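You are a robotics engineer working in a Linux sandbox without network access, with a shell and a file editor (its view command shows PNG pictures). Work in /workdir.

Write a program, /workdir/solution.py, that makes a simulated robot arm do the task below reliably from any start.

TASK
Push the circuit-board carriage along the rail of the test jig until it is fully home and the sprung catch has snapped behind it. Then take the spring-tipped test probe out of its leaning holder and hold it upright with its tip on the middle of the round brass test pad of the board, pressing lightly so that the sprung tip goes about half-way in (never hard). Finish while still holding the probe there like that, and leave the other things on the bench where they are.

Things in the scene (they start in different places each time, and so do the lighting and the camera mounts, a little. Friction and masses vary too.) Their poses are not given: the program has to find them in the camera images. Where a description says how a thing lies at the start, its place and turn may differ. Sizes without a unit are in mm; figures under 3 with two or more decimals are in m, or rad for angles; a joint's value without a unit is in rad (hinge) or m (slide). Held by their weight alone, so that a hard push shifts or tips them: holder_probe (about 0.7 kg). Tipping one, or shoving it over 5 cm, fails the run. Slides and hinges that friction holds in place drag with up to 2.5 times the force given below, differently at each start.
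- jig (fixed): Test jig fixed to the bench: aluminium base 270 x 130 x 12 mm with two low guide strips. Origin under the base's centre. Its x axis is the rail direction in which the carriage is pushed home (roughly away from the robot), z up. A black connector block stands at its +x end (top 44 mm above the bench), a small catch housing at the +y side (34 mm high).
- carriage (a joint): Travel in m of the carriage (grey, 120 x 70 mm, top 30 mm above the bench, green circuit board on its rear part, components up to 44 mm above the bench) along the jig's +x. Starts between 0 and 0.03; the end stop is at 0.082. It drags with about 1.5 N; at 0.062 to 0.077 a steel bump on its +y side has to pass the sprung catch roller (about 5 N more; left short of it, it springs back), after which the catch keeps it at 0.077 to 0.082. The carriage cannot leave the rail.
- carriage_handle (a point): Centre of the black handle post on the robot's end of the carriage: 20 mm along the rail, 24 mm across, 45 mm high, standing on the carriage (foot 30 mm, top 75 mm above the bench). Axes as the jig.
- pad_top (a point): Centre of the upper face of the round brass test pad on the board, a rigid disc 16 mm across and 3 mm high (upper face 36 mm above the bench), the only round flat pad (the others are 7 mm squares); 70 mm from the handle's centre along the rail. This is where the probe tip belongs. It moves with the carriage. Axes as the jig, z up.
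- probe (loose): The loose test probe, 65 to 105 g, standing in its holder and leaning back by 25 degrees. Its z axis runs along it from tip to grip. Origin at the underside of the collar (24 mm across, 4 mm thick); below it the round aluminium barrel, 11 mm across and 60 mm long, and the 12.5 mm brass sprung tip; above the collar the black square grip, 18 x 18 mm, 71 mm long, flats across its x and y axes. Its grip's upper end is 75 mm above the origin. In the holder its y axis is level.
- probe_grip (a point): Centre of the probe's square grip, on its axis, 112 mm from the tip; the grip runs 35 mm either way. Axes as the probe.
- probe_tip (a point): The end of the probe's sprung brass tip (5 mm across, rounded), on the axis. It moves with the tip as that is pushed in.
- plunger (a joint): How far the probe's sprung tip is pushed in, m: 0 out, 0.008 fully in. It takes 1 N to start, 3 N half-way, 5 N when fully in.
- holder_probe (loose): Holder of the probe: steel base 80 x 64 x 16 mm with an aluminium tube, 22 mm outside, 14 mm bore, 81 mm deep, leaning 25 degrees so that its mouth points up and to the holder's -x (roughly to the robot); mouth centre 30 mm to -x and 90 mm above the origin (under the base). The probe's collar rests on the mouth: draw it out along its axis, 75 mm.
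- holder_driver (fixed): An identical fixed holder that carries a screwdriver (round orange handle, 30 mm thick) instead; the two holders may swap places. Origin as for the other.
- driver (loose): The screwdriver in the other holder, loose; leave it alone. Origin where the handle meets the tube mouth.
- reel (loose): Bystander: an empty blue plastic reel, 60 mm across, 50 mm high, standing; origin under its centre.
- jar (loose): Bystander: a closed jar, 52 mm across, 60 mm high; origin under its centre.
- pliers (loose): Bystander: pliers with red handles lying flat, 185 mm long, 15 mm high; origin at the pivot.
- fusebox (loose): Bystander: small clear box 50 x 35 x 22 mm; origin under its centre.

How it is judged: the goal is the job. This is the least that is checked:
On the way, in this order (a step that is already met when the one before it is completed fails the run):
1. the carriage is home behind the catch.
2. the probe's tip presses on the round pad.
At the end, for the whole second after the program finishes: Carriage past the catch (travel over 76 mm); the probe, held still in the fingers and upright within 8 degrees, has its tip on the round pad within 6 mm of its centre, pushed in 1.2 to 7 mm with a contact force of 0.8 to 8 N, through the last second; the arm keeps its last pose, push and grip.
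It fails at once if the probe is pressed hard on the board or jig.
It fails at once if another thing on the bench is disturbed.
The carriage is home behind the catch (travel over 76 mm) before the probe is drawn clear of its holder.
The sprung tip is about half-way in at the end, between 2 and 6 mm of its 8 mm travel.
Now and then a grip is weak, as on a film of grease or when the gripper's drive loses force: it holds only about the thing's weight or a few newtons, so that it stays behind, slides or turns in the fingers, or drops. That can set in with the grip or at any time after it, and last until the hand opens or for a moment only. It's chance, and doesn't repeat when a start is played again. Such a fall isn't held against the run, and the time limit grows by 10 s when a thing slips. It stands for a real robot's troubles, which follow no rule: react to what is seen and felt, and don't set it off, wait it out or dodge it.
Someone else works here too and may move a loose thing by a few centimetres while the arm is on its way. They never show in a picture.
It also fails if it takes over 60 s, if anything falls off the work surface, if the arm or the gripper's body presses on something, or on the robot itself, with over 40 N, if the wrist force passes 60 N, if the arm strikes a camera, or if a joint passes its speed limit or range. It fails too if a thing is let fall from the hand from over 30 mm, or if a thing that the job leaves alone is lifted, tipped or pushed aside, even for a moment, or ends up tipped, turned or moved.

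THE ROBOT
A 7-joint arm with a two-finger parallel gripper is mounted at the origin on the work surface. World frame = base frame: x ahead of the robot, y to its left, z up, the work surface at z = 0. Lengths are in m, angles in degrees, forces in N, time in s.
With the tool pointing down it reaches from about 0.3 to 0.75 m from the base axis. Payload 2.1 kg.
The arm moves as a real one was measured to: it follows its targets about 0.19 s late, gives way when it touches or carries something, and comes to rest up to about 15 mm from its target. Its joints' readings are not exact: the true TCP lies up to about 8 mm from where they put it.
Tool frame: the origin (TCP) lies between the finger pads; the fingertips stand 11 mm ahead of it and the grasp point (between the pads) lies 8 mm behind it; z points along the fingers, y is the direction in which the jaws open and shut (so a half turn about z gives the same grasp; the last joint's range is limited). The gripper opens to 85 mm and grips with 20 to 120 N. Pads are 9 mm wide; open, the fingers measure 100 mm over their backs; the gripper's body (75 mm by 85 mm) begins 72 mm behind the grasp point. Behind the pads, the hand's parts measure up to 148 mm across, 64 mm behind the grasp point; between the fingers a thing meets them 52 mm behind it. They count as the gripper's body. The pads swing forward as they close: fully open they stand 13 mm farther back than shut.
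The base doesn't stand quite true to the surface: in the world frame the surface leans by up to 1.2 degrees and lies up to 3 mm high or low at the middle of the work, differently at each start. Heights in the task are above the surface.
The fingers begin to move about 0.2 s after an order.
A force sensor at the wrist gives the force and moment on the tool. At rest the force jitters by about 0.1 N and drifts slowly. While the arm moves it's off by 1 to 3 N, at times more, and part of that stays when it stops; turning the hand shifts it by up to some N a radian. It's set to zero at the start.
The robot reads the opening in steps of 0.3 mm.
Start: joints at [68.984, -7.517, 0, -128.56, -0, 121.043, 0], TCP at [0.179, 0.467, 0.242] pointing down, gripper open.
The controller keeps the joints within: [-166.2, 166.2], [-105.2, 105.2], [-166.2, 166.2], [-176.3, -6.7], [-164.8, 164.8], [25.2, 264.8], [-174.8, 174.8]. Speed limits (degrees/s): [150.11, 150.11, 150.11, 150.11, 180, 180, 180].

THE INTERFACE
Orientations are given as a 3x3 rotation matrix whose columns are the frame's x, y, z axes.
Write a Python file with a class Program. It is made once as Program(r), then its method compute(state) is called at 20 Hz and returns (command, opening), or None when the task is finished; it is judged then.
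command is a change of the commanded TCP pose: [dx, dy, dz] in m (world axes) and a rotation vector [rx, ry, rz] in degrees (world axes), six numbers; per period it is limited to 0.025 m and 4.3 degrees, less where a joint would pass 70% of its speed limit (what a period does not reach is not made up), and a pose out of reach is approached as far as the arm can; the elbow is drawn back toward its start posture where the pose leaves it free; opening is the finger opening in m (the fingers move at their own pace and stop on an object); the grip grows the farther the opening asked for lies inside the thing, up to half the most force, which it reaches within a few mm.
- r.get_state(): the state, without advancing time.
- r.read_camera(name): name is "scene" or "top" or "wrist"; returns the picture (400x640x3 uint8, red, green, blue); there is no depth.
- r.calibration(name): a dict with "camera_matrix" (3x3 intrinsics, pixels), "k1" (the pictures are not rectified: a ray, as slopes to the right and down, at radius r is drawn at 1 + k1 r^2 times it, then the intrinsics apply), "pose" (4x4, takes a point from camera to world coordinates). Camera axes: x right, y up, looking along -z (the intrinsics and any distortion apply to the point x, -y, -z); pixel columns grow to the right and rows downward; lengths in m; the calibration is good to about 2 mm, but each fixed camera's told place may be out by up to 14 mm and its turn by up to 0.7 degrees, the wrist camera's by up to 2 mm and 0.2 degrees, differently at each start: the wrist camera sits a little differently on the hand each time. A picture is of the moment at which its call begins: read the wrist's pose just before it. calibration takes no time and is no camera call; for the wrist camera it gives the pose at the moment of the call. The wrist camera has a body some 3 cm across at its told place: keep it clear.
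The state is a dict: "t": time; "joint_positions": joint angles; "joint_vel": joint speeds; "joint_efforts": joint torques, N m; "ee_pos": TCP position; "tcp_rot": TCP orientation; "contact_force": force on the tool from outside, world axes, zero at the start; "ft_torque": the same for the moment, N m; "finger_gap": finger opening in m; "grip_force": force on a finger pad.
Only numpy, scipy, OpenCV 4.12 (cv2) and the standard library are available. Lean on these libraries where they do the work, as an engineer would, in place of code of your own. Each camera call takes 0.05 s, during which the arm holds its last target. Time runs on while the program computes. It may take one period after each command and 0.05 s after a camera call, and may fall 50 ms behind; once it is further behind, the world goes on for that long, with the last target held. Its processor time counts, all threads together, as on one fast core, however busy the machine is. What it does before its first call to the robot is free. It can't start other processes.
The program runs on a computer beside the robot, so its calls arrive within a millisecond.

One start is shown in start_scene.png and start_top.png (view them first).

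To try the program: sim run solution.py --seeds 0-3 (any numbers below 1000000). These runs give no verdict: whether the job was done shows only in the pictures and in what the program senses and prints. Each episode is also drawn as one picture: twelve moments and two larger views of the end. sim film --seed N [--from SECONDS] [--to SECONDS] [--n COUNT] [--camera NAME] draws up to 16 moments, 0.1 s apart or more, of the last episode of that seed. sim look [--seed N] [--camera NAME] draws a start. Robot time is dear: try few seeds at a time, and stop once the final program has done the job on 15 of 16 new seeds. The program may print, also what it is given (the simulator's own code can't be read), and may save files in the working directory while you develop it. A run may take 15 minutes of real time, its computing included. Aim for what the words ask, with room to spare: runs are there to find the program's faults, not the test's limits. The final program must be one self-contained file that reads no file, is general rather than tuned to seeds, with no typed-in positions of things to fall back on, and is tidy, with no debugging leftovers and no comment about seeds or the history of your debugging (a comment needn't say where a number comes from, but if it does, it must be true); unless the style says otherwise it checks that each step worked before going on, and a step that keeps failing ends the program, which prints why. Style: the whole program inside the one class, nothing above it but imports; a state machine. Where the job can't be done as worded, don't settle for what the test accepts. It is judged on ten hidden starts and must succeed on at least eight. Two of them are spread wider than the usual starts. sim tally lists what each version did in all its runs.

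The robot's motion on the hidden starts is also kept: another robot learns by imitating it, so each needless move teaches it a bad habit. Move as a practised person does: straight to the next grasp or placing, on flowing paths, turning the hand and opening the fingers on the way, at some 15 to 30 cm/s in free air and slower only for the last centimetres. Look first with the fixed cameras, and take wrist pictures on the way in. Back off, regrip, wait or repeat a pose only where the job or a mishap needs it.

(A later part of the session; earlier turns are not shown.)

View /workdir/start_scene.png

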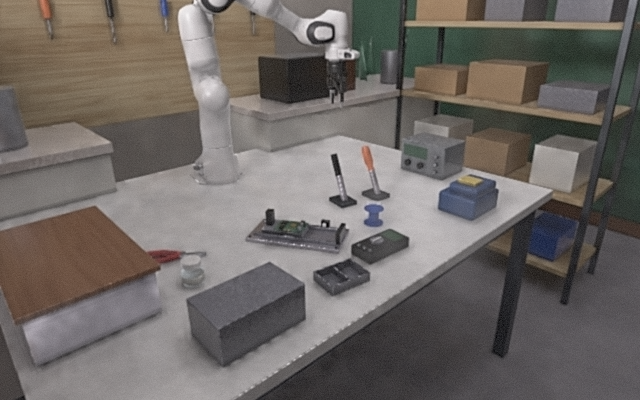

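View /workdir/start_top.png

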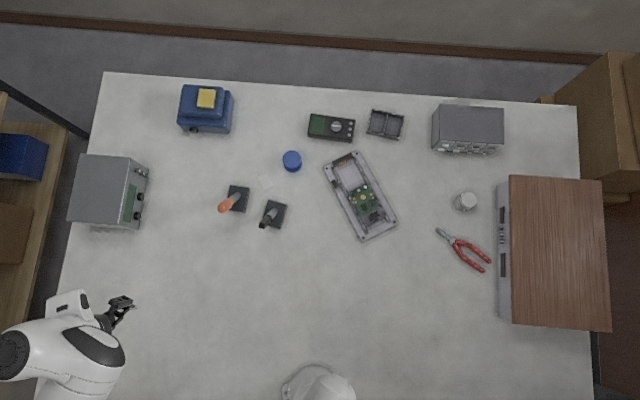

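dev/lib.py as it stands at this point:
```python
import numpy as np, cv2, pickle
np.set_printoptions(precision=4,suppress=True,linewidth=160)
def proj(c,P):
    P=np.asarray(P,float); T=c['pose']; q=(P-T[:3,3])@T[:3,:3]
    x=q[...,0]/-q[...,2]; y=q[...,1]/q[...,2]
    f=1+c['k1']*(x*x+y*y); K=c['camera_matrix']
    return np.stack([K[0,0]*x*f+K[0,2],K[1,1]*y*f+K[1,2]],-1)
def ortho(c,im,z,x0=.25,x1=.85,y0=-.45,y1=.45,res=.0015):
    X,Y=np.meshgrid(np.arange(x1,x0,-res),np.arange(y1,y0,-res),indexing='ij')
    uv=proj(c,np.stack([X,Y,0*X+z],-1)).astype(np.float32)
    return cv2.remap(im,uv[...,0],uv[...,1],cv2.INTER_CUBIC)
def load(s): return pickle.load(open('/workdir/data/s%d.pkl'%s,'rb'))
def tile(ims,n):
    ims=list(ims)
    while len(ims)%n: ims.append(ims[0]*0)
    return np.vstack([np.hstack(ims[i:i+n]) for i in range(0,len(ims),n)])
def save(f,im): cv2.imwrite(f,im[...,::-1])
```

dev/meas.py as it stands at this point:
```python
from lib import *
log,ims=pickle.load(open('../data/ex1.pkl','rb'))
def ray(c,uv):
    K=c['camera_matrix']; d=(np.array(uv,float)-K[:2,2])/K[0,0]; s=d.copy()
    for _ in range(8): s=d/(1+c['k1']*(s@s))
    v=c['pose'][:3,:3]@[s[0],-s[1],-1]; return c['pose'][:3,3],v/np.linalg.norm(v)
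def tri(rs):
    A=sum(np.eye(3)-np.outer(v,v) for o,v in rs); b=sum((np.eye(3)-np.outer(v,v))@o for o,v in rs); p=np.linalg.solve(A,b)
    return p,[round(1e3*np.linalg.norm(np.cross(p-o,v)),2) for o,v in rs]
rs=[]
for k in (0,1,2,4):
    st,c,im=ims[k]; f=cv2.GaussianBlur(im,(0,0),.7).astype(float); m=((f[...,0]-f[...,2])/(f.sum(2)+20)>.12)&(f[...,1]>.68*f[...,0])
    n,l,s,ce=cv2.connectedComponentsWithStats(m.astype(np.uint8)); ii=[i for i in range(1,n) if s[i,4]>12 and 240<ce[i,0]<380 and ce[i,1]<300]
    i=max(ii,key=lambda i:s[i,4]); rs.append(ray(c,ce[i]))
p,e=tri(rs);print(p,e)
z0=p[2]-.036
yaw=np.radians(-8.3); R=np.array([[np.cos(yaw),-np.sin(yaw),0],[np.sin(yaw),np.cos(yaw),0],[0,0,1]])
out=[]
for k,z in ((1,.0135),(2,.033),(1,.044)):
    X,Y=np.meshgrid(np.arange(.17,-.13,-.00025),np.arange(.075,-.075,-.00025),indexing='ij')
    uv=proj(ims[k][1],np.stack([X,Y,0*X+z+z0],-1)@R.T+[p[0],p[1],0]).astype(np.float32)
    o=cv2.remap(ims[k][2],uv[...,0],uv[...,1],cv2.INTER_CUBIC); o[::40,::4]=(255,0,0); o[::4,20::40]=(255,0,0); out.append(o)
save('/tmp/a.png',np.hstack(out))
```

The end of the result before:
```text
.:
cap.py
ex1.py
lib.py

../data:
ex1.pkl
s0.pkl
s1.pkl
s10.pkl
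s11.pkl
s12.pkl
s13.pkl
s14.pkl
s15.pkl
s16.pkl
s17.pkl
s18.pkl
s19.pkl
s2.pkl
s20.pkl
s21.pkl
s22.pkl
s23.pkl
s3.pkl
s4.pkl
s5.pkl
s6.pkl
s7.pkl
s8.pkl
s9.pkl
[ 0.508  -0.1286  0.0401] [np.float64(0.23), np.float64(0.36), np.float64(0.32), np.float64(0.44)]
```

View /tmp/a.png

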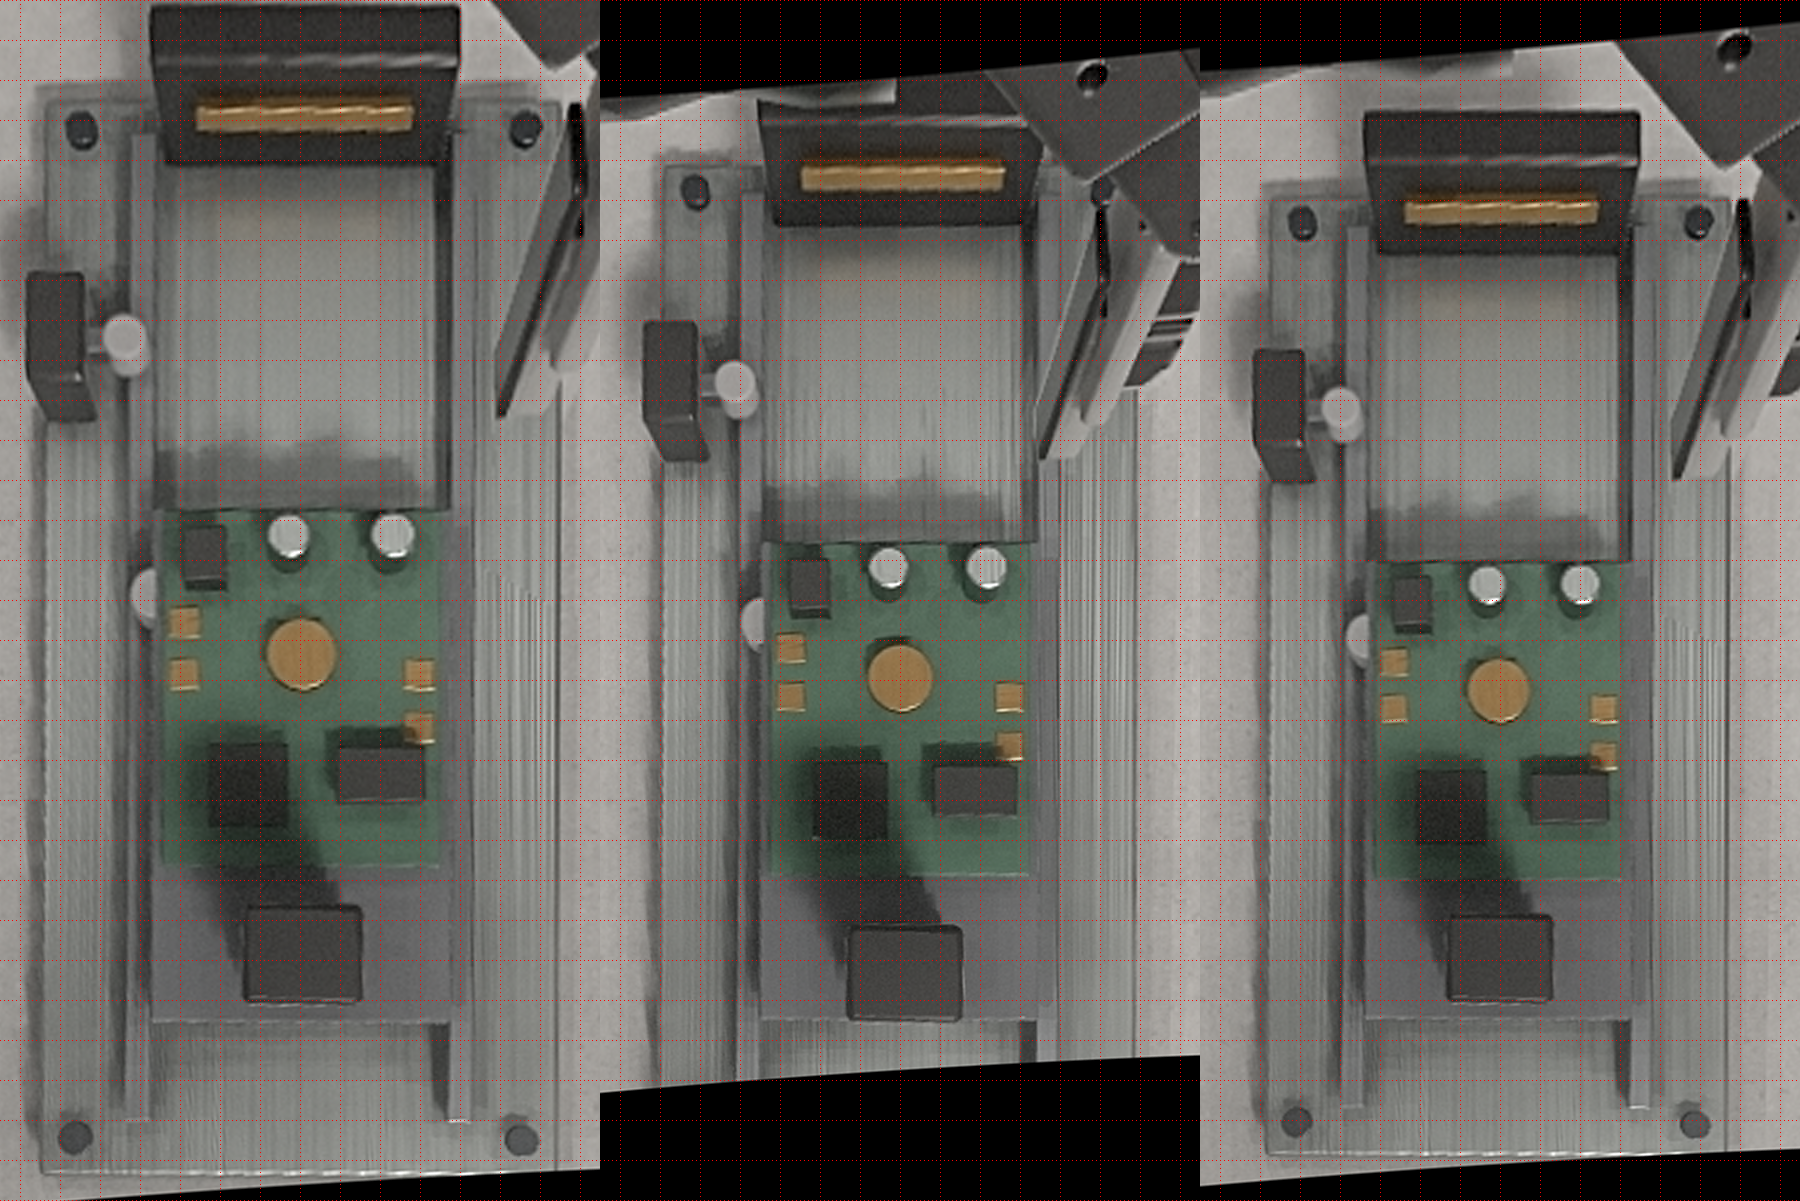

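```bash
cd /workdir/dev; cat > vis.py <<'E'
from itertools import product
from types import SimpleNamespace

import cv2
import numpy as np
from scipy.spatial.transform import Rotation


class V:
    DARK, GREEN, WARM = range(3)
    LEAN = np.radians(25)
    MOUTH = (-0.030, 0, 0.090)
    PAD_HEIGHT = 0.036
    PAD_START = -0.020
    # ---------------------------------------------------------------- geometry

    @staticmethod
    def pose(position=(0, 0, 0), yaw=0.0, pitch=0.0, roll=0.0):
        matrix = np.eye(4)
        matrix[:3, :3] = Rotation.from_euler("ZYX", (yaw, pitch, roll)).as_matrix()
        matrix[:3, 3] = position
        return matrix

    @staticmethod
    def place(pose, points):
        return np.asarray(points) @ pose[:3, :3].T + pose[:3, 3]

    @staticmethod
    def box(xs, ys, zs):
        """Corners of a box whose bounds are given in mm."""
        return np.array(list(product(xs, ys, zs))) / 1000

    @staticmethod
    def cylinder(radius, zs, x=0, y=0):
        """Rim points of an upright cylinder (a disc, for one height) given in mm."""
        turns = np.arange(16) * np.pi / 8
        return np.array([(x + radius * np.cos(a), y + radius * np.sin(a), z)
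                         for z in zs for a in turns]) / 1000

    @staticmethod
    def shape(*parts):
        """Joins convex parts, each (vertices, link, colour plane or None, hides others)."""
        vertices, links, planes, solid = zip(*parts)
        sizes = [len(v) for v in vertices]
        return SimpleNamespace(vertices=np.vstack(vertices), link=np.repeat(links, sizes),
                               parts=np.split(np.arange(sum(sizes)), np.cumsum(sizes)[:-1]),
                               planes=planes, solid=solid)

    def build_shapes(self):
        box, cylinder, dark = self.box, self.cylinder, self.DARK
        squares = ((8, 27.5), (-4, 27.5), (-4, -27.5), (-16, -27.5))
        self.jig_shape = self.shape(
            *[(cylinder(4, [14], x, y), 0, dark, False) for x in (-126, 126) for y in (-56, 56)],
            (box((119, 131), (-35, 35), (12, 44)), 0, dark, True),
            (box((52, 76), (51, 64), (12, 34)), 0, dark, True),
            (box((-80, -60), (-12, 12), (30, 75)), 1, dark, True),
            (box((-49, 35), (-33, 33), [33]), 1, self.GREEN, False),
            (cylinder(8, [36]), 1, self.WARM, False),
            *[(box((x - 3.5, x + 3.5), (y - 3.5, y + 3.5), [33.5]), 1, self.WARM, False)
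              for x, y in squares])
        holder = ((box((-40, 40), (-32, 32), (0, 16)), 0, dark, True),
                  (cylinder(11, (-82, 0)), 1, None, True))
        grip, collar = box((-9, 9), (-9, 9), (4, 75)), cylinder(12, (0, 4))
        self.holder_shape = self.shape(*holder, (grip, 2, dark, True), (collar, 2, dark, True))
        self.driver_shape = self.shape(
            *holder, (np.vstack([cylinder(11, (0, 100)), cylinder(15, (45, 85))]), 2, self.WARM, True))
        self.probe_shape = self.shape((grip, 0, dark, True), (collar, 0, dark, True),
                                      (cylinder(5.5, (-60, 0)), 0, dark, True))

    def jig_links(self, q):
        """Frames of the jig and, under the round pad, of the carriage."""
        jig = self.pose(q[:3], *q[3:6])
        return [jig, jig @ self.pose((self.PAD_START + q[6], 0, 0))]

    def holder_links(self, q):
        """Frames of a holder, of its mouth and of the tool that sits loosely in it."""
        base = self.pose(q[:3], *q[3:6])
        mouth = base @ self.pose(self.MOUTH, pitch=-self.LEAN)
        return [base, mouth, mouth @ self.pose(pitch=q[6], roll=q[7])]

    @staticmethod
    def thing(shape, links, q, spread):
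        """A tracked thing: parameters q place its links; spread is their doubt when first seen."""
        return SimpleNamespace(shape=shape, links=links, q=np.array(q, float),
                               spread=np.array(spread), cov=np.diag(np.square(spread)))

    def vertices(self, thing, q):
        frames = np.array(thing.links(q))[thing.shape.link]
        return np.einsum("nij,nj->ni", frames[:, :3, :3], thing.shape.vertices) + frames[:, :3, 3]

    # ------------------------------------------------------------------ vision

    def look(self, camera):
        """Takes a picture and splits it into dark, green and warm (brass, orange) planes."""
        state, calibration = self.r.get_state(), self.r.calibration(camera)
        picture = cv2.GaussianBlur(self.r.read_camera(camera).astype(np.float32), (3, 3), 0.6)
        red, green, blue = cv2.split(picture)
        grey = (red + green + blue) / 3
        bench = np.float32(np.percentile(grey[100:300:4, 100:540:4], 75))
        planes = np.stack([4 * (1 - grey / bench),
                           6 * np.maximum(green - red, 0) / (grey + 10),
                           3 * np.maximum(red - blue, 0) / (grey + 10)])
        view = SimpleNamespace(planes=planes, matrix=np.array(calibration["camera_matrix"]),
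                               k1=calibration["k1"], pose=np.array(calibration["pose"]),
                               hand=self.hand_pose(state), hidden=np.zeros(grey.shape, np.uint8))
        cv2.rectangle(view.hidden, (0, 0), grey.shape[::-1], 1, 6)
        if camera == "wrist":
            for part in self.finger_boxes(state["finger_gap"]):
                self.hide(view, self.place(view.hand, part))
        return view

    @staticmethod
    def hand_pose(state):
        hand = np.eye(4)
        hand[:3, :3], hand[:3, 3] = state["tcp_rot"], state["ee_pos"]
        return hand

    def finger_boxes(self, gap):
        """Boxes, in the tool frame, around what the wrist camera sees of the gripper."""
        half, back = 500 * gap, 13 * (gap / 0.085) ** 2
        boxes = [self.box((-21, 21), (-80, 80), (-90, -46 - back))]
        for side in (-1, 1):
            boxes.append(self.box((-7, 7), (side * (half - 2), side * (half + 10)), (-50, 13 - back)))
            boxes.append(self.box((-16, 16), (side * (half + 1), side * (half + 22)), (-60, -22 - back)))
        return boxes

    def hide(self, view, points):
        hull = cv2.convexHull(self.project(view, points).astype(np.int32))
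        cv2.fillConvexPoly(view.hidden, hull, 1)

    @staticmethod
    def to_pixels(view, x, y, z):
        """Pixel columns and rows of points given in the camera's frame."""
        depth = np.maximum(-z, 0.01)
        right, down = x / depth, -y / depth
        gain = 1 + view.k1 * np.minimum(right * right + down * down, 2)
        (fx, _, cx), (_, fy, cy) = view.matrix[:2].tolist()
        return fx * gain * right + cx, fy * gain * down + cy

    def project(self, view, points):
        local = (points - view.pose[:3, 3]) @ view.pose[:3, :3]
        return np.stack(self.to_pixels(view, *local.T), -1)

    @staticmethod
    def back_project(view, pixel, height):
        right, down = cv2.undistortPoints(np.array([[pixel]], float), view.matrix,
                                          np.array([view.k1, 0, 0, 0])).ravel()
        ray = view.pose[:3, :3] @ (right, -down, -1)
        return view.pose[:3, 3] + ray * (height - view.pose[2, 3]) / ray[2]

    @staticmethod
    def flat_index(view, columns, rows):
        height, width = view.hidden.shape
        return (np.clip(rows + 0.5, 0, height - 1).astype(np.int32) * width
                + np.clip(columns + 0.5, 0, width - 1).astype(np.int32))

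    def outline(self, view, thing, q, count):
        """Points on the thing's outline: as blends of its vertices, with normals and planes."""
        shape = thing.shape
        pixels = self.project(view, self.vertices(thing, q))
        hulls = [part[cv2.convexHull(pixels[part].astype(np.float32), returnPoints=False).ravel()]
                 for part in shape.parts]
        first, second = np.concatenate(hulls), np.concatenate([np.roll(h, -1) for h in hulls])
        owner = np.repeat(np.arange(len(hulls)), [len(h) for h in hulls])
        sides = pixels[second] - pixels[first]
        lengths = np.linalg.norm(sides, axis=1) + 1e-9
        normals = sides[:, ::-1] * (1, -1) / lengths[:, None]
        ends = np.cumsum(lengths * [shape.planes[k] is not None for k in owner])
        along = (np.arange(count) + 0.5) * ends[-1] / count
        side = np.searchsorted(ends, along)
        rest = (ends[side] - along) / lengths[side]
        blend = np.zeros((count, len(pixels)))
        blend[np.arange(count), first[side]] = rest
        blend[np.arange(count), second[side]] += 1 - rest
        outside = (blend @ pixels) @ normals.T - np.sum(pixels[first] * normals, axis=1)
        shown = np.ones(count, bool)
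        for k in np.flatnonzero(shape.solid):
            shown &= (owner[side] == k) | (outside[:, owner == k].max(axis=1) > 0.5)
        side = side[shown]
        return blend[shown], normals[side], np.array([shape.planes[k] for k in owner[side]], int)

    def search(self, view, thing, guesses, reach, step):
        """Slides each guess over the bench; returns the best contrast along the outline and its q."""
        grid = np.arange(-reach, reach + step / 2, step)
        shifts = np.array([(x, y, 0) for x in grid for y in grid if np.hypot(x, y) <= reach + 1e-6])
        local_shifts = (shifts @ view.pose[:3, :3]).astype(np.float32)
        planes, shown = view.planes.ravel(), 1 - view.hidden.ravel()
        best = (-1.0, thing.q)
        for q in guesses:
            blend, normals, plane = self.outline(view, thing, q, 110)
            local = (blend @ self.vertices(thing, q) - view.pose[:3, 3]) @ view.pose[:3, :3]
            margin = max(1.2, 0.8 * step * view.matrix[0, 0] / abs(local[:, 2].mean()))
            du, dv = (margin * normals).T.astype(np.float32)
            u, v = self.to_pixels(view, *(local.astype(np.float32).T[:, None] + local_shifts.T[..., None]))
            inner, outer = self.flat_index(view, u - du, v - dv), self.flat_index(view, u + du, v + dv)
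            offset = plane * view.hidden.size
            contrast = np.clip(planes[inner + offset] - planes[outer + offset], -0.5, 1)
            scores = (contrast * (shown[inner] & shown[outer])).mean(axis=1)
            if scores.max() > best[0]:
                best = (scores.max(), np.r_[q[:3] + shifts[scores.argmax()], q[3:]])
        return best

    def fit(self, view, thing, q, cov, reaches=(7, 4, 3)):
        """Draws the outline onto the picture's edges, from the prior (q, cov).

        Returns the share of the visible outline that lies on edges, and the new q and cov."""
        prior, stiffness = q, np.linalg.inv(cov)
        stacked = view.planes.reshape(-1, view.planes.shape[2])
        for reach in reaches:
            blend, normals, plane = self.outline(view, thing, q, 260)
            pixels = self.project(view, blend @ self.vertices(thing, q))
            offsets = np.arange(-reach - 1, reach + 1.25, 0.5)
            u, v = (pixels.T[..., None] + normals.T[..., None] * offsets).astype(np.float32)
            shown = ~view.hidden.ravel()[self.flat_index(view, u, v)].any(axis=1)
            if shown.sum() < 30:
                return 0.0, prior, cov
            v += (plane * view.hidden.shape[0])[:, None]
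            profiles = cv2.remap(stacked, u, v, cv2.INTER_LINEAR)
            falls, offsets = profiles[:, :-4] - profiles[:, 4:], offsets[2:-2]
            peak = np.argmax(falls * np.exp(-0.5 * (offsets / reach) ** 2), axis=1)
            strength = falls[np.arange(len(peak)), peak]
            crest = np.maximum(falls - 0.5 * strength[:, None], 1e-9) * (abs(offsets - offsets[peak, None]) <= 2)
            gaps = crest @ offsets / crest.sum(axis=1)
            found = shown & (strength > 0.2)
            jacobian = np.stack([
                np.sum((self.project(view, blend @ self.vertices(thing, q + d)) - pixels) * normals, axis=1)
                for d in 1e-5 * np.eye(len(q))], axis=1) / 1e-5
            change = np.zeros(len(q))
            for scale in (reach, reach / 2, reach / 3, reach / 4):
                weights = found * np.clip(strength, 0, 1) / (1 + ((gaps - jacobian @ change) / scale) ** 2)
                weighted = jacobian.T * weights / self.EDGE_NOISE ** 2
                information = weighted @ jacobian + stiffness
                change = np.linalg.solve(information, weighted @ gaps + stiffness @ (prior - q))
            q = q + change
        on_edge = found & (abs(gaps - jacobian @ change) < 1.5)
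        return on_edge.sum() / shown.sum(), q, np.linalg.inv(information)
    EDGE_NOISE = 1.5

    def blobs(self, view, mask, height, smallest, largest):
        """Places within the arm's reach of the mask's blobs whose area, in cm^2, is in range."""
        mask = cv2.morphologyEx(mask.astype(np.uint8), cv2.MORPH_CLOSE, np.ones((3, 3)))
        mask = cv2.morphologyEx(mask, cv2.MORPH_OPEN, np.ones((3, 3)))
        _, _, stats, centres = cv2.connectedComponentsWithStats(mask)
        for pixels, centre in zip(stats[1:, cv2.CC_STAT_AREA], centres[1:]):
            point = self.back_project(view, centre, height)
            area = pixels * (100 * np.linalg.norm(point - view.pose[:3, 3]) / view.matrix[0, 0]) ** 2
            if smallest < area < largest and point[0] > 0.1 and 0.25 < np.hypot(*point[:2]) < 0.85:
                yield point

    @staticmethod
    def turned(q, turns):
        return [np.r_[q[:3], q[3] + turn, q[4:]] for turn in np.radians(turns)]

    def find_jig(self, top):
        jig = self.thing(self.jig_shape, self.jig_links, np.zeros(7),
                         (0.015, 0.015, 0.005, 0.1, 0.012, 0.012, 0.01))
        found = []
        for x, y, _ in self.blobs(top, top.planes[self.GREEN] > 1, self.PAD_HEIGHT, 12, 90):
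            guesses = []
            for yaw, travel in product(np.radians(range(-80, 81, 5)), (0.005, 0.015, 0.025)):
                along = 0.007 - self.PAD_START - travel
                guesses.append(np.array([x + along * np.cos(yaw), y + along * np.sin(yaw), 0, yaw, 0, 0, travel]))
            found.append(self.search(top, jig, guesses, 0.012, 0.004))
        print('jig',np.round([f[0] for f in found],2))
        score, q = max(found, key=lambda f: f[0], default=(0, None))
        s, jig.q, _ = self.fit(top, jig, q, jig.cov, (3, 2))
        print(round(s,2),jig.q)
        return jig

    def find_holders(self, top, scene):
        spread = (0.015, 0.015, 0.005, 0.2, 0.012, 0.012, 0.03, 0.02)
        out=[]
        places = list(self.blobs(top, top.planes[self.DARK] > 1.3, 0.016, 25, 130))
        for shape in (self.holder_shape,self.driver_shape):
            th=self.thing(shape,self.holder_links,np.zeros(8),spread); found=[]
            for x,y,_ in places:
                a,q=self.search(top,th,self.turned(np.r_[x,y,np.zeros(6)],range(-80,81,8)),0.028,0.004)
                _,q,_=self.fit(top,th,q,th.cov,(3,2))
                b,_=self.search(scene,th,self.turned(q,(-6,0,6)),0.05,0.005)
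                found.append((a+b,a,b,q))
            print([np.round(f[1:3],2) for f in found])
            th.q=max(found,key=lambda f:f[0])[3]; out.append(th)
        return out
E
cat > t1.py <<'E'
from lib import *; from vis import V; import time
cv2.setNumThreads(1)
class R:
    def __init__(s,d): s.d=d
    def get_state(s): return s.d['state']
    def calibration(s,n): return s.d[n][0]
    def read_camera(s,n): return s.d[n][1]
def draw(v,view,im,ths,f=2):
    im=im.copy(); im[view.hidden>0,2]=150
    o=cv2.resize(im,None,fx=f,fy=f,interpolation=cv2.INTER_CUBIC)
    for th,c in zip(ths,[(255,0,0),(0,255,0),(0,0,255)]):
        b,n,p=v.outline(view,th,th.q,200)
        for x in v.project(view,b@v.vertices(th,th.q)): cv2.circle(o,tuple(np.round((x+.5)*f-.5).astype(int).tolist()),1 if f>2 else 0,c,-1)
    return o
if __name__=='__main__':
  v=V(); v.build_shapes(); outs=[]
  for s in list(range(2,24))+[0,1]:
    d=load(s); v.r=R(d); t=time.time(); top=v.look('top'); sc=v.look('scene'); print('--',s)
    j=v.find_jig(top); h,dr=v.find_holders(top,sc); print(h.q[:4],dr.q[:4],round(time.time()-t,2))
    outs.append(draw(v,top,d['top'][1],[j,h,dr])[260:600,340:940])
  save('/tmp/a.png',tile(outs,4))
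  log,ims=pickle.load(open('../data/ex1.pkl','rb')); outs=[]
  for k,(st,c,im) in enumerate(ims):
    v.r=R({'state':st,'wrist':(c,im)}); t=time.time(); w=v.look('wrist'); th=j if k<5 else h
    if k in(0,5): s,th.q=v.search(w,th,v.turned(th.q,(-16,-8,0,8,16)),.06,.004); print(s)
    t1=time.time(); s,th.q,th.cov=v.fit(w,th,th.q,th.cov); th.cov[:3,:3]+=np.eye(3)*.0007**2
    print(k,round(s,2),th.q,np.sqrt(np.diag(th.cov)),round(t1-t,3),round(time.time()-t1,3)); outs.append(draw(v,w,im,[th],3)[:,450:1500])
  save('/tmp/b.png',cv2.resize(tile([outs[k] for k in (0,1,3,4,5,6)],3),None,fx=.6,fy=.6,interpolation=cv2.INTER_AREA))
E
python3 t1.py
```

View /tmp/a.png

View /tmp/b.png

```text
-- 2
jig [0.16]
0.23 [0.8415 0.046  0.0001 0.0128 0.     0.0001 0.0179]
[array([0.47, 0.23], dtype=float32), array([0.97, 0.99], dtype=float32), array([0.32, 0.24], dtype=float32), array([0.91, 0.91], dtype=float32), array([0.42, 0.37], dtype=float32), array([0.49, 0.18], dtype=float32)]
[array([0.45, 0.19], dtype=float32), array([0.64, 0.48], dtype=float32), array([0.26, 0.23], dtype=float32), array([0.83, 0.87], dtype=float32), array([0.37, 0.3 ], dtype=float32), array([0.34, 0.18], dtype=float32)]
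[ 0.5878  0.2357 -0.0007 -0.5739] [ 0.4241  0.1938 -0.0033  0.1006] 0.27
-- 3
jig [0.15]
0.23 [ 0.8296  0.0573  0.0001 -0.0566  0.0006 -0.0011  0.0191]
[array([0.6 , 0.56], dtype=float32), array([0.74, 0.35], dtype=float32), array([0.43, 0.29], dtype=float32), array([0.33, 0.37], dtype=float32), array([0.56, 0.33], dtype=float32), array([0.79, 0.83], dtype=float32), array([0.97, 0.92], dtype=float32), array([0.35, 0.28], dtype=float32), array([0.48, 0.16], dtype=float32)]
[array([0.62, 0.39], dtype=float32), array([0.66, 0.32], dtype=float32), array([0.39, 0.22], dtype=float32), array([0.26, 0.36], dtype=float32), array([0.48, 0.27], dtype=float32), array([0.83, 0.83], dtype=float32), array([0.71, 0.5 ], dtype=float32), array([0.34, 0.21], dtype=float32), array([0.36, 0.13], dtype=float32)]
[ 0.4122  0.2251 -0.0015  0.3131] [ 0.4925  0.376  -0.0032 -0.0163] 0.36
-- 4
jig [0.18 0.12]
0.29 [ 0.8084  0.0636 -0.0002  0.0281  0.0009 -0.0009  0.0196]
[array([0.58, 0.44], dtype=float32), array([0.46, 0.32], dtype=float32), array([0.37, 0.3 ], dtype=float32), array([0.49, 0.22], dtype=float32), array([0.92, 0.88], dtype=float32), array([0.9, 1. ], dtype=float32), array([0.38, 0.3 ], dtype=float32), array([0.45, 0.2 ], dtype=float32)]
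[array([0.59, 0.37], dtype=float32), array([0.45, 0.24], dtype=float32), array([0.28, 0.21], dtype=float32), array([0.5 , 0.19], dtype=float32), array([0.77, 0.87], dtype=float32), array([0.76, 0.5 ], dtype=float32), array([0.37, 0.2 ], dtype=float32), array([0.33, 0.13], dtype=float32)]
[ 0.4468  0.1589 -0.0016  0.5109] [ 0.4837  0.3668 -0.0034 -0.0498] 0.37
-- 5
jig [0.39]
0.76 [ 0.6146 -0.1885 -0.0011 -0.1264  0.0025  0.0013  0.0032]
[array([0.46, 0.23], dtype=float32), array([0.88, 0.89], dtype=float32), array([0.9 , 0.99], dtype=float32), array([0.42, 0.31], dtype=float32)]
[array([0.44, 0.19], dtype=float32), array([0.8 , 0.84], dtype=float32), array([0.67, 0.48], dtype=float32), array([0.38, 0.24], dtype=float32)]
[ 0.5069  0.1481 -0.0036 -0.5241] [ 0.6311  0.2918 -0.004  -0.2756] 0.18
-- 6
jig []
Traceback (most recent call last):
  File "/workdir/dev/t1.py", line 19, in <module>
    j=v.find_jig(top); h,dr=v.find_holders(top,sc); print(h.q[:4],dr.q[:4],round(time.time()-t,2))
  File "/workdir/dev/vis.py", line 266, in find_jig
    s, jig.q, _ = self.fit(top, jig, q, jig.cov, (3, 2))
                  ~~~~~~~~^^^^^^^^^^^^^^^^^^^^^^^^^^^^^^
  File "/workdir/dev/vis.py", line 210, in fit
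    blend, normals, plane = self.outline(view, thing, q, 260)
                            ~~~~~~~~~~~~^^^^^^^^^^^^^^^^^^^^^
  File "/workdir/dev/vis.py", line 160, in outline
    pixels = self.project(view, self.vertices(thing, q))
                                ~~~~~~~~~~~~~^^^^^^^^^^
  File "/workdir/dev/vis.py", line 88, in vertices
    frames = np.array(thing.links(q))[thing.shape.link]
                      ~~~~~~~~~~~^^^
  File "/workdir/dev/vis.py", line 72, in jig_links
    jig = self.pose(q[:3], *q[3:6])
                    ~^^^^
TypeError: 'NoneType' object is not subscriptable
```

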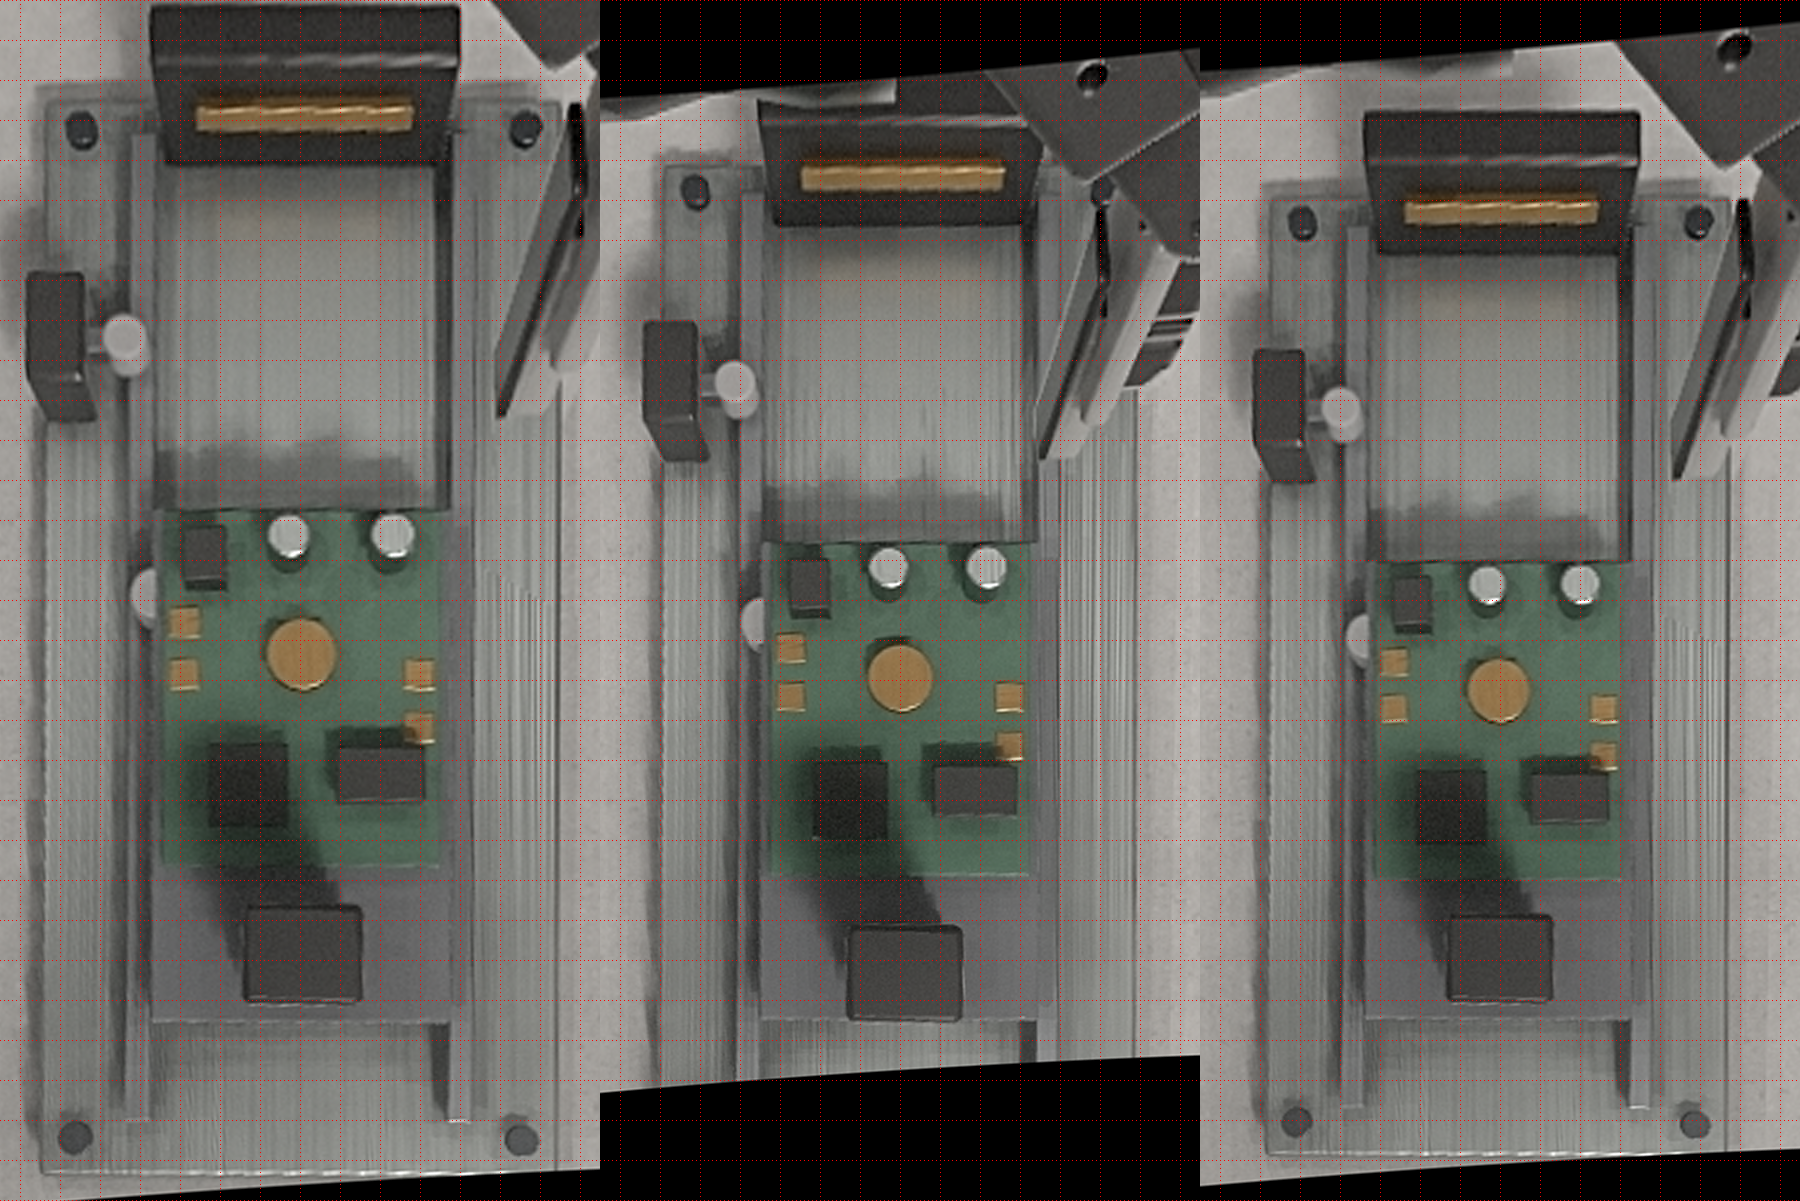

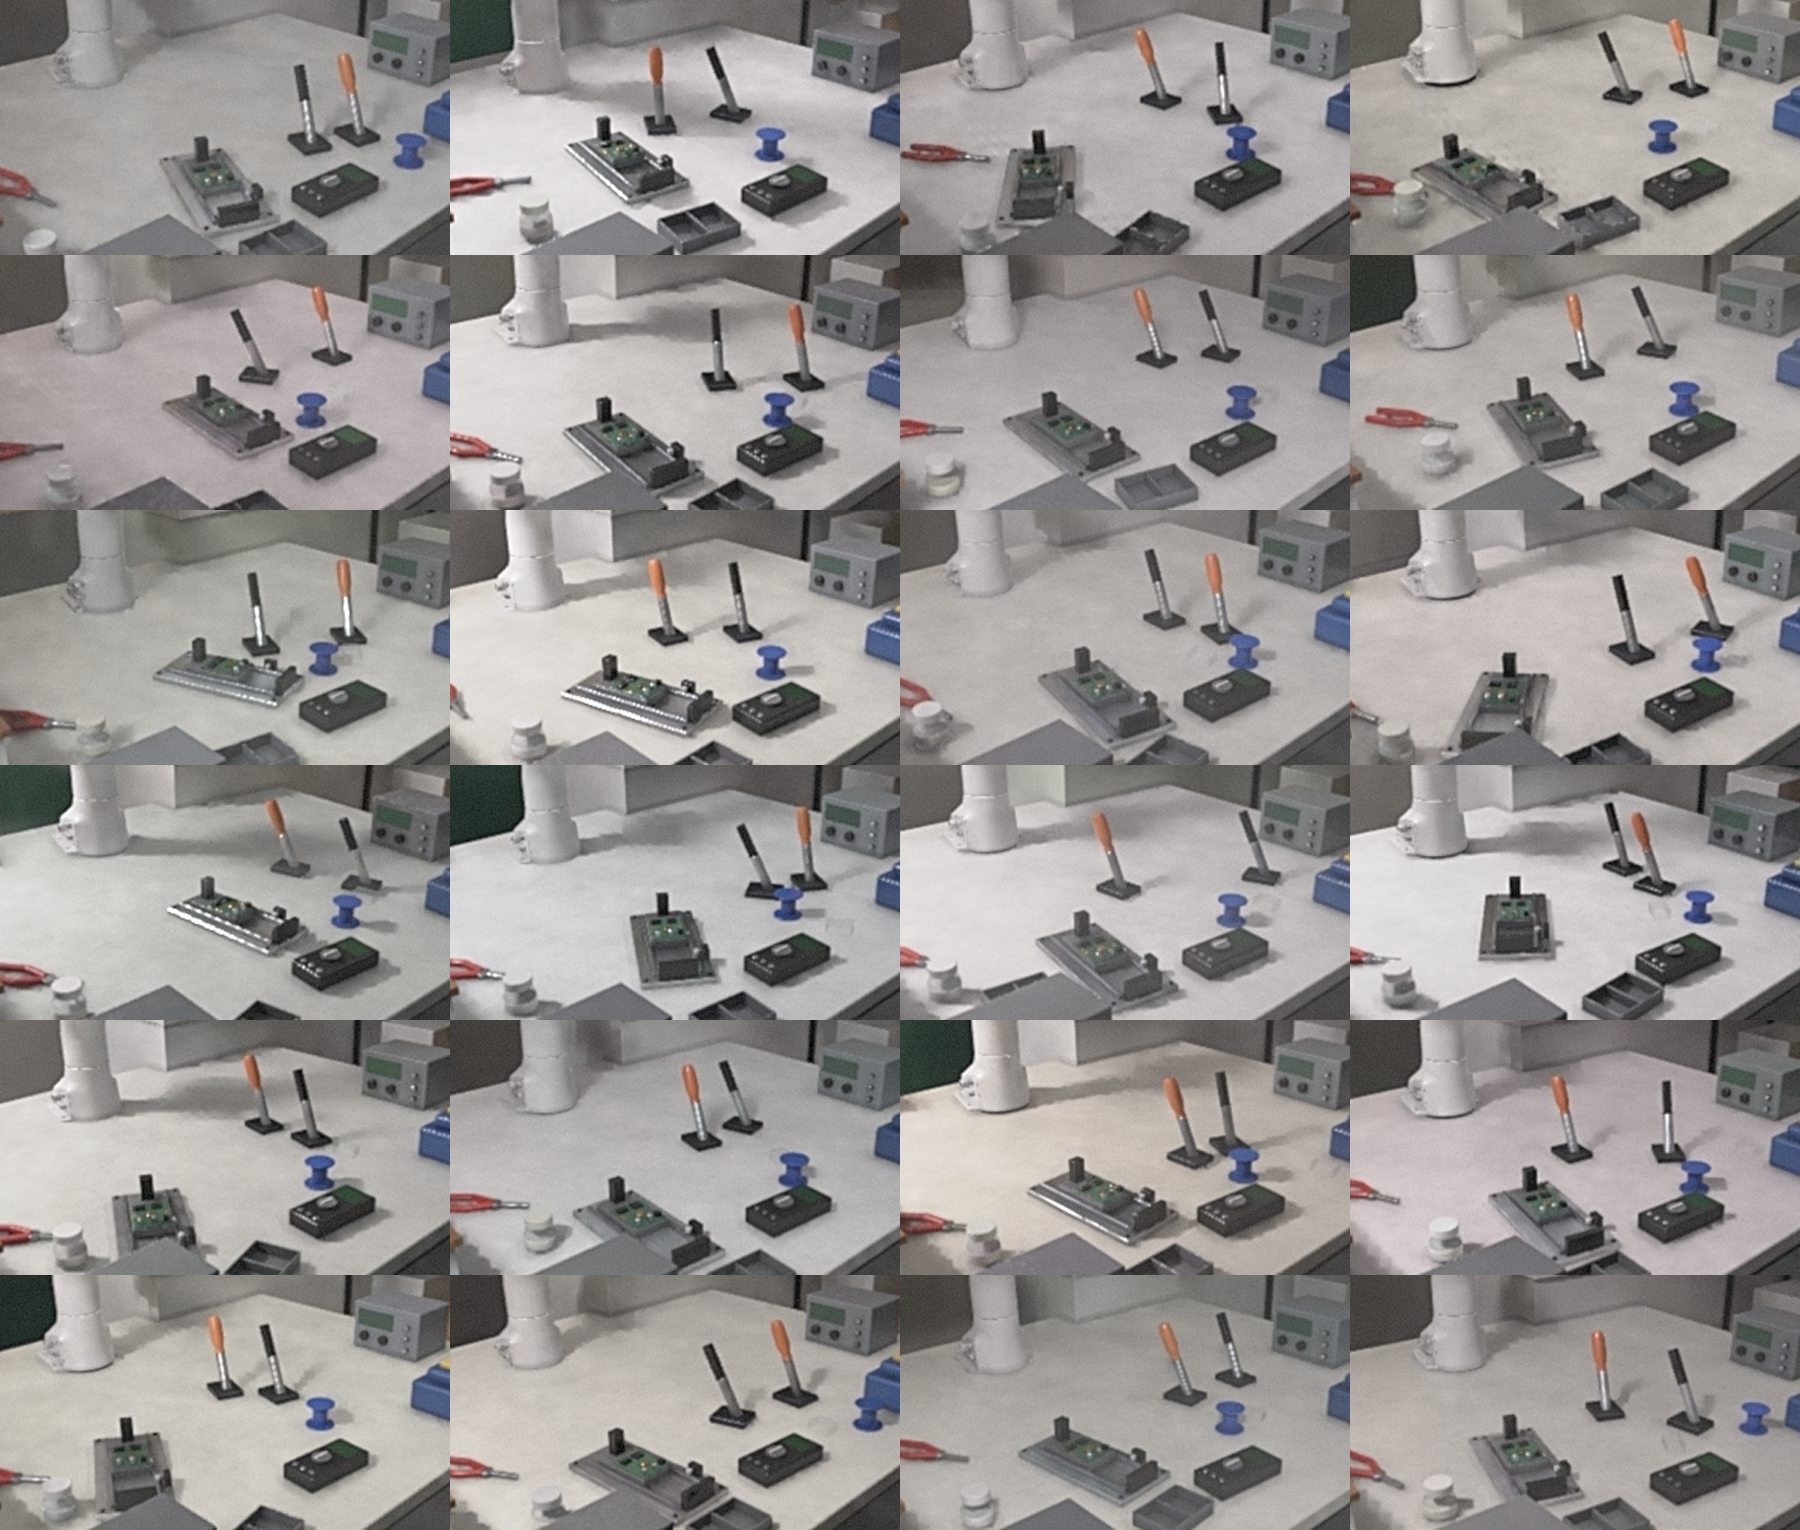

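```bash
cd /workdir/dev; python3 - <<'E'
s=open('vis.py').read()
s=s.replace('''        red, green, blue = cv2.split(picture)
        grey = (red + green + blue) / 3
        bench = np.float32(np.percentile(grey[100:300:4, 100:540:4], 75))
        planes = np.stack([4 * (1 - grey / bench),
                           6 * np.maximum(green - red, 0) / (grey + 10),
                           3 * np.maximum(red - blue, 0) / (grey + 10)])
''','''        bench = np.percentile(picture[100:300:6, 100:540:6], 75, axis=(0, 1)).tolist()
        red, green, blue = (plane / (level + 1) for plane, level in zip(cv2.split(picture), bench))
        grey = (red + green + blue) / 3
        planes = np.stack([4 * (1 - grey),
                           6 * np.maximum(green - red, 0) / (grey + 0.07),
                           3 * np.maximum(red - blue, 0) / (grey + 0.07)])
''')
s=s.replace("cv2.MORPH_CLOSE, np.ones((3, 3))","cv2.MORPH_CLOSE, np.ones((close, close))").replace("smallest, largest):","smallest, largest, close=3):").replace("> 1, self.PAD_HEIGHT, 12, 90)","> 0.8, self.PAD_HEIGHT, 15, 100, close=9)")
s=s.replace("print([np.round(f[1:3],2) for f in found])","print(np.round(sorted(f[0] for f in found)[::-1],2))")
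open('vis.py','w').write(s)
E
python3 t1.py
```

```text
-- 2
jig [0.16 0.14 0.41]
0.78 [ 0.546  -0.2325 -0.0016 -0.6403  0.003   0.0019  0.0154]
[1.96 1.81 0.78 0.7  0.66 0.55 0.38]
[1.69 1.12 0.67 0.64 0.52 0.49 0.32]
[ 0.5878  0.2357 -0.0007 -0.5738] [ 0.4241  0.1938 -0.0033  0.1002] 0.4
-- 3
jig [0.15 0.48]
0.82 [ 0.542  -0.2642 -0.0012  0.0621 -0.0009 -0.     -0.0002]
[1.89 1.62 1.15 1.1  0.91 0.71 0.7  0.64 0.64]
[1.66 1.21 1.01 0.99 0.76 0.61 0.57 0.51 0.49]
[ 0.4122  0.2251 -0.0015  0.3132] [ 0.4925  0.376  -0.0032 -0.0164] 0.41
-- 4
jig [0.18 0.17 0.13 0.51]
0.79 [ 0.5538 -0.0389 -0.0021 -0.107   0.0026  0.0003  0.017 ]
[1.9  1.81 1.02 0.75 0.71 0.67 0.66 0.66]
[1.64 1.26 0.97 0.69 0.68 0.66 0.5  0.46]
[ 0.4468  0.1589 -0.0017  0.5109] [ 0.4838  0.3668 -0.0033 -0.0511] 0.45
-- 5
jig [0.14 0.41]
0.75 [ 0.6144 -0.1883 -0.0007 -0.1271  0.0023  0.0012  0.0034]
[1.89 1.76 0.72 0.67]
[1.64 1.16 0.62 0.6 ]
[ 0.5069  0.1481 -0.0036 -0.524 ] [ 0.6311  0.2918 -0.004  -0.276 ] 0.24
-- 6
jig []
Traceback (most recent call last):
  File "/workdir/dev/t1.py", line 19, in <module>
    j=v.find_jig(top); h,dr=v.find_holders(top,sc); print(h.q[:4],dr.q[:4],round(time.time()-t,2))
  File "/workdir/dev/vis.py", line 266, in find_jig
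    s, jig.q, _ = self.fit(top, jig, q, jig.cov, (3, 2))
                  ~~~~~~~~^^^^^^^^^^^^^^^^^^^^^^^^^^^^^^
  File "/workdir/dev/vis.py", line 210, in fit
    blend, normals, plane = self.outline(view, thing, q, 260)
                            ~~~~~~~~~~~~^^^^^^^^^^^^^^^^^^^^^
  File "/workdir/dev/vis.py", line 160, in outline
    pixels = self.project(view, self.vertices(thing, q))
                                ~~~~~~~~~~~~~^^^^^^^^^^
  File "/workdir/dev/vis.py", line 88, in vertices
    frames = np.array(thing.links(q))[thing.shape.link]
                      ~~~~~~~~~~~^^^
  File "/workdir/dev/vis.py", line 72, in jig_links
    jig = self.pose(q[:3], *q[3:6])
                    ~^^^^
TypeError: 'NoneType' object is not subscriptable
```

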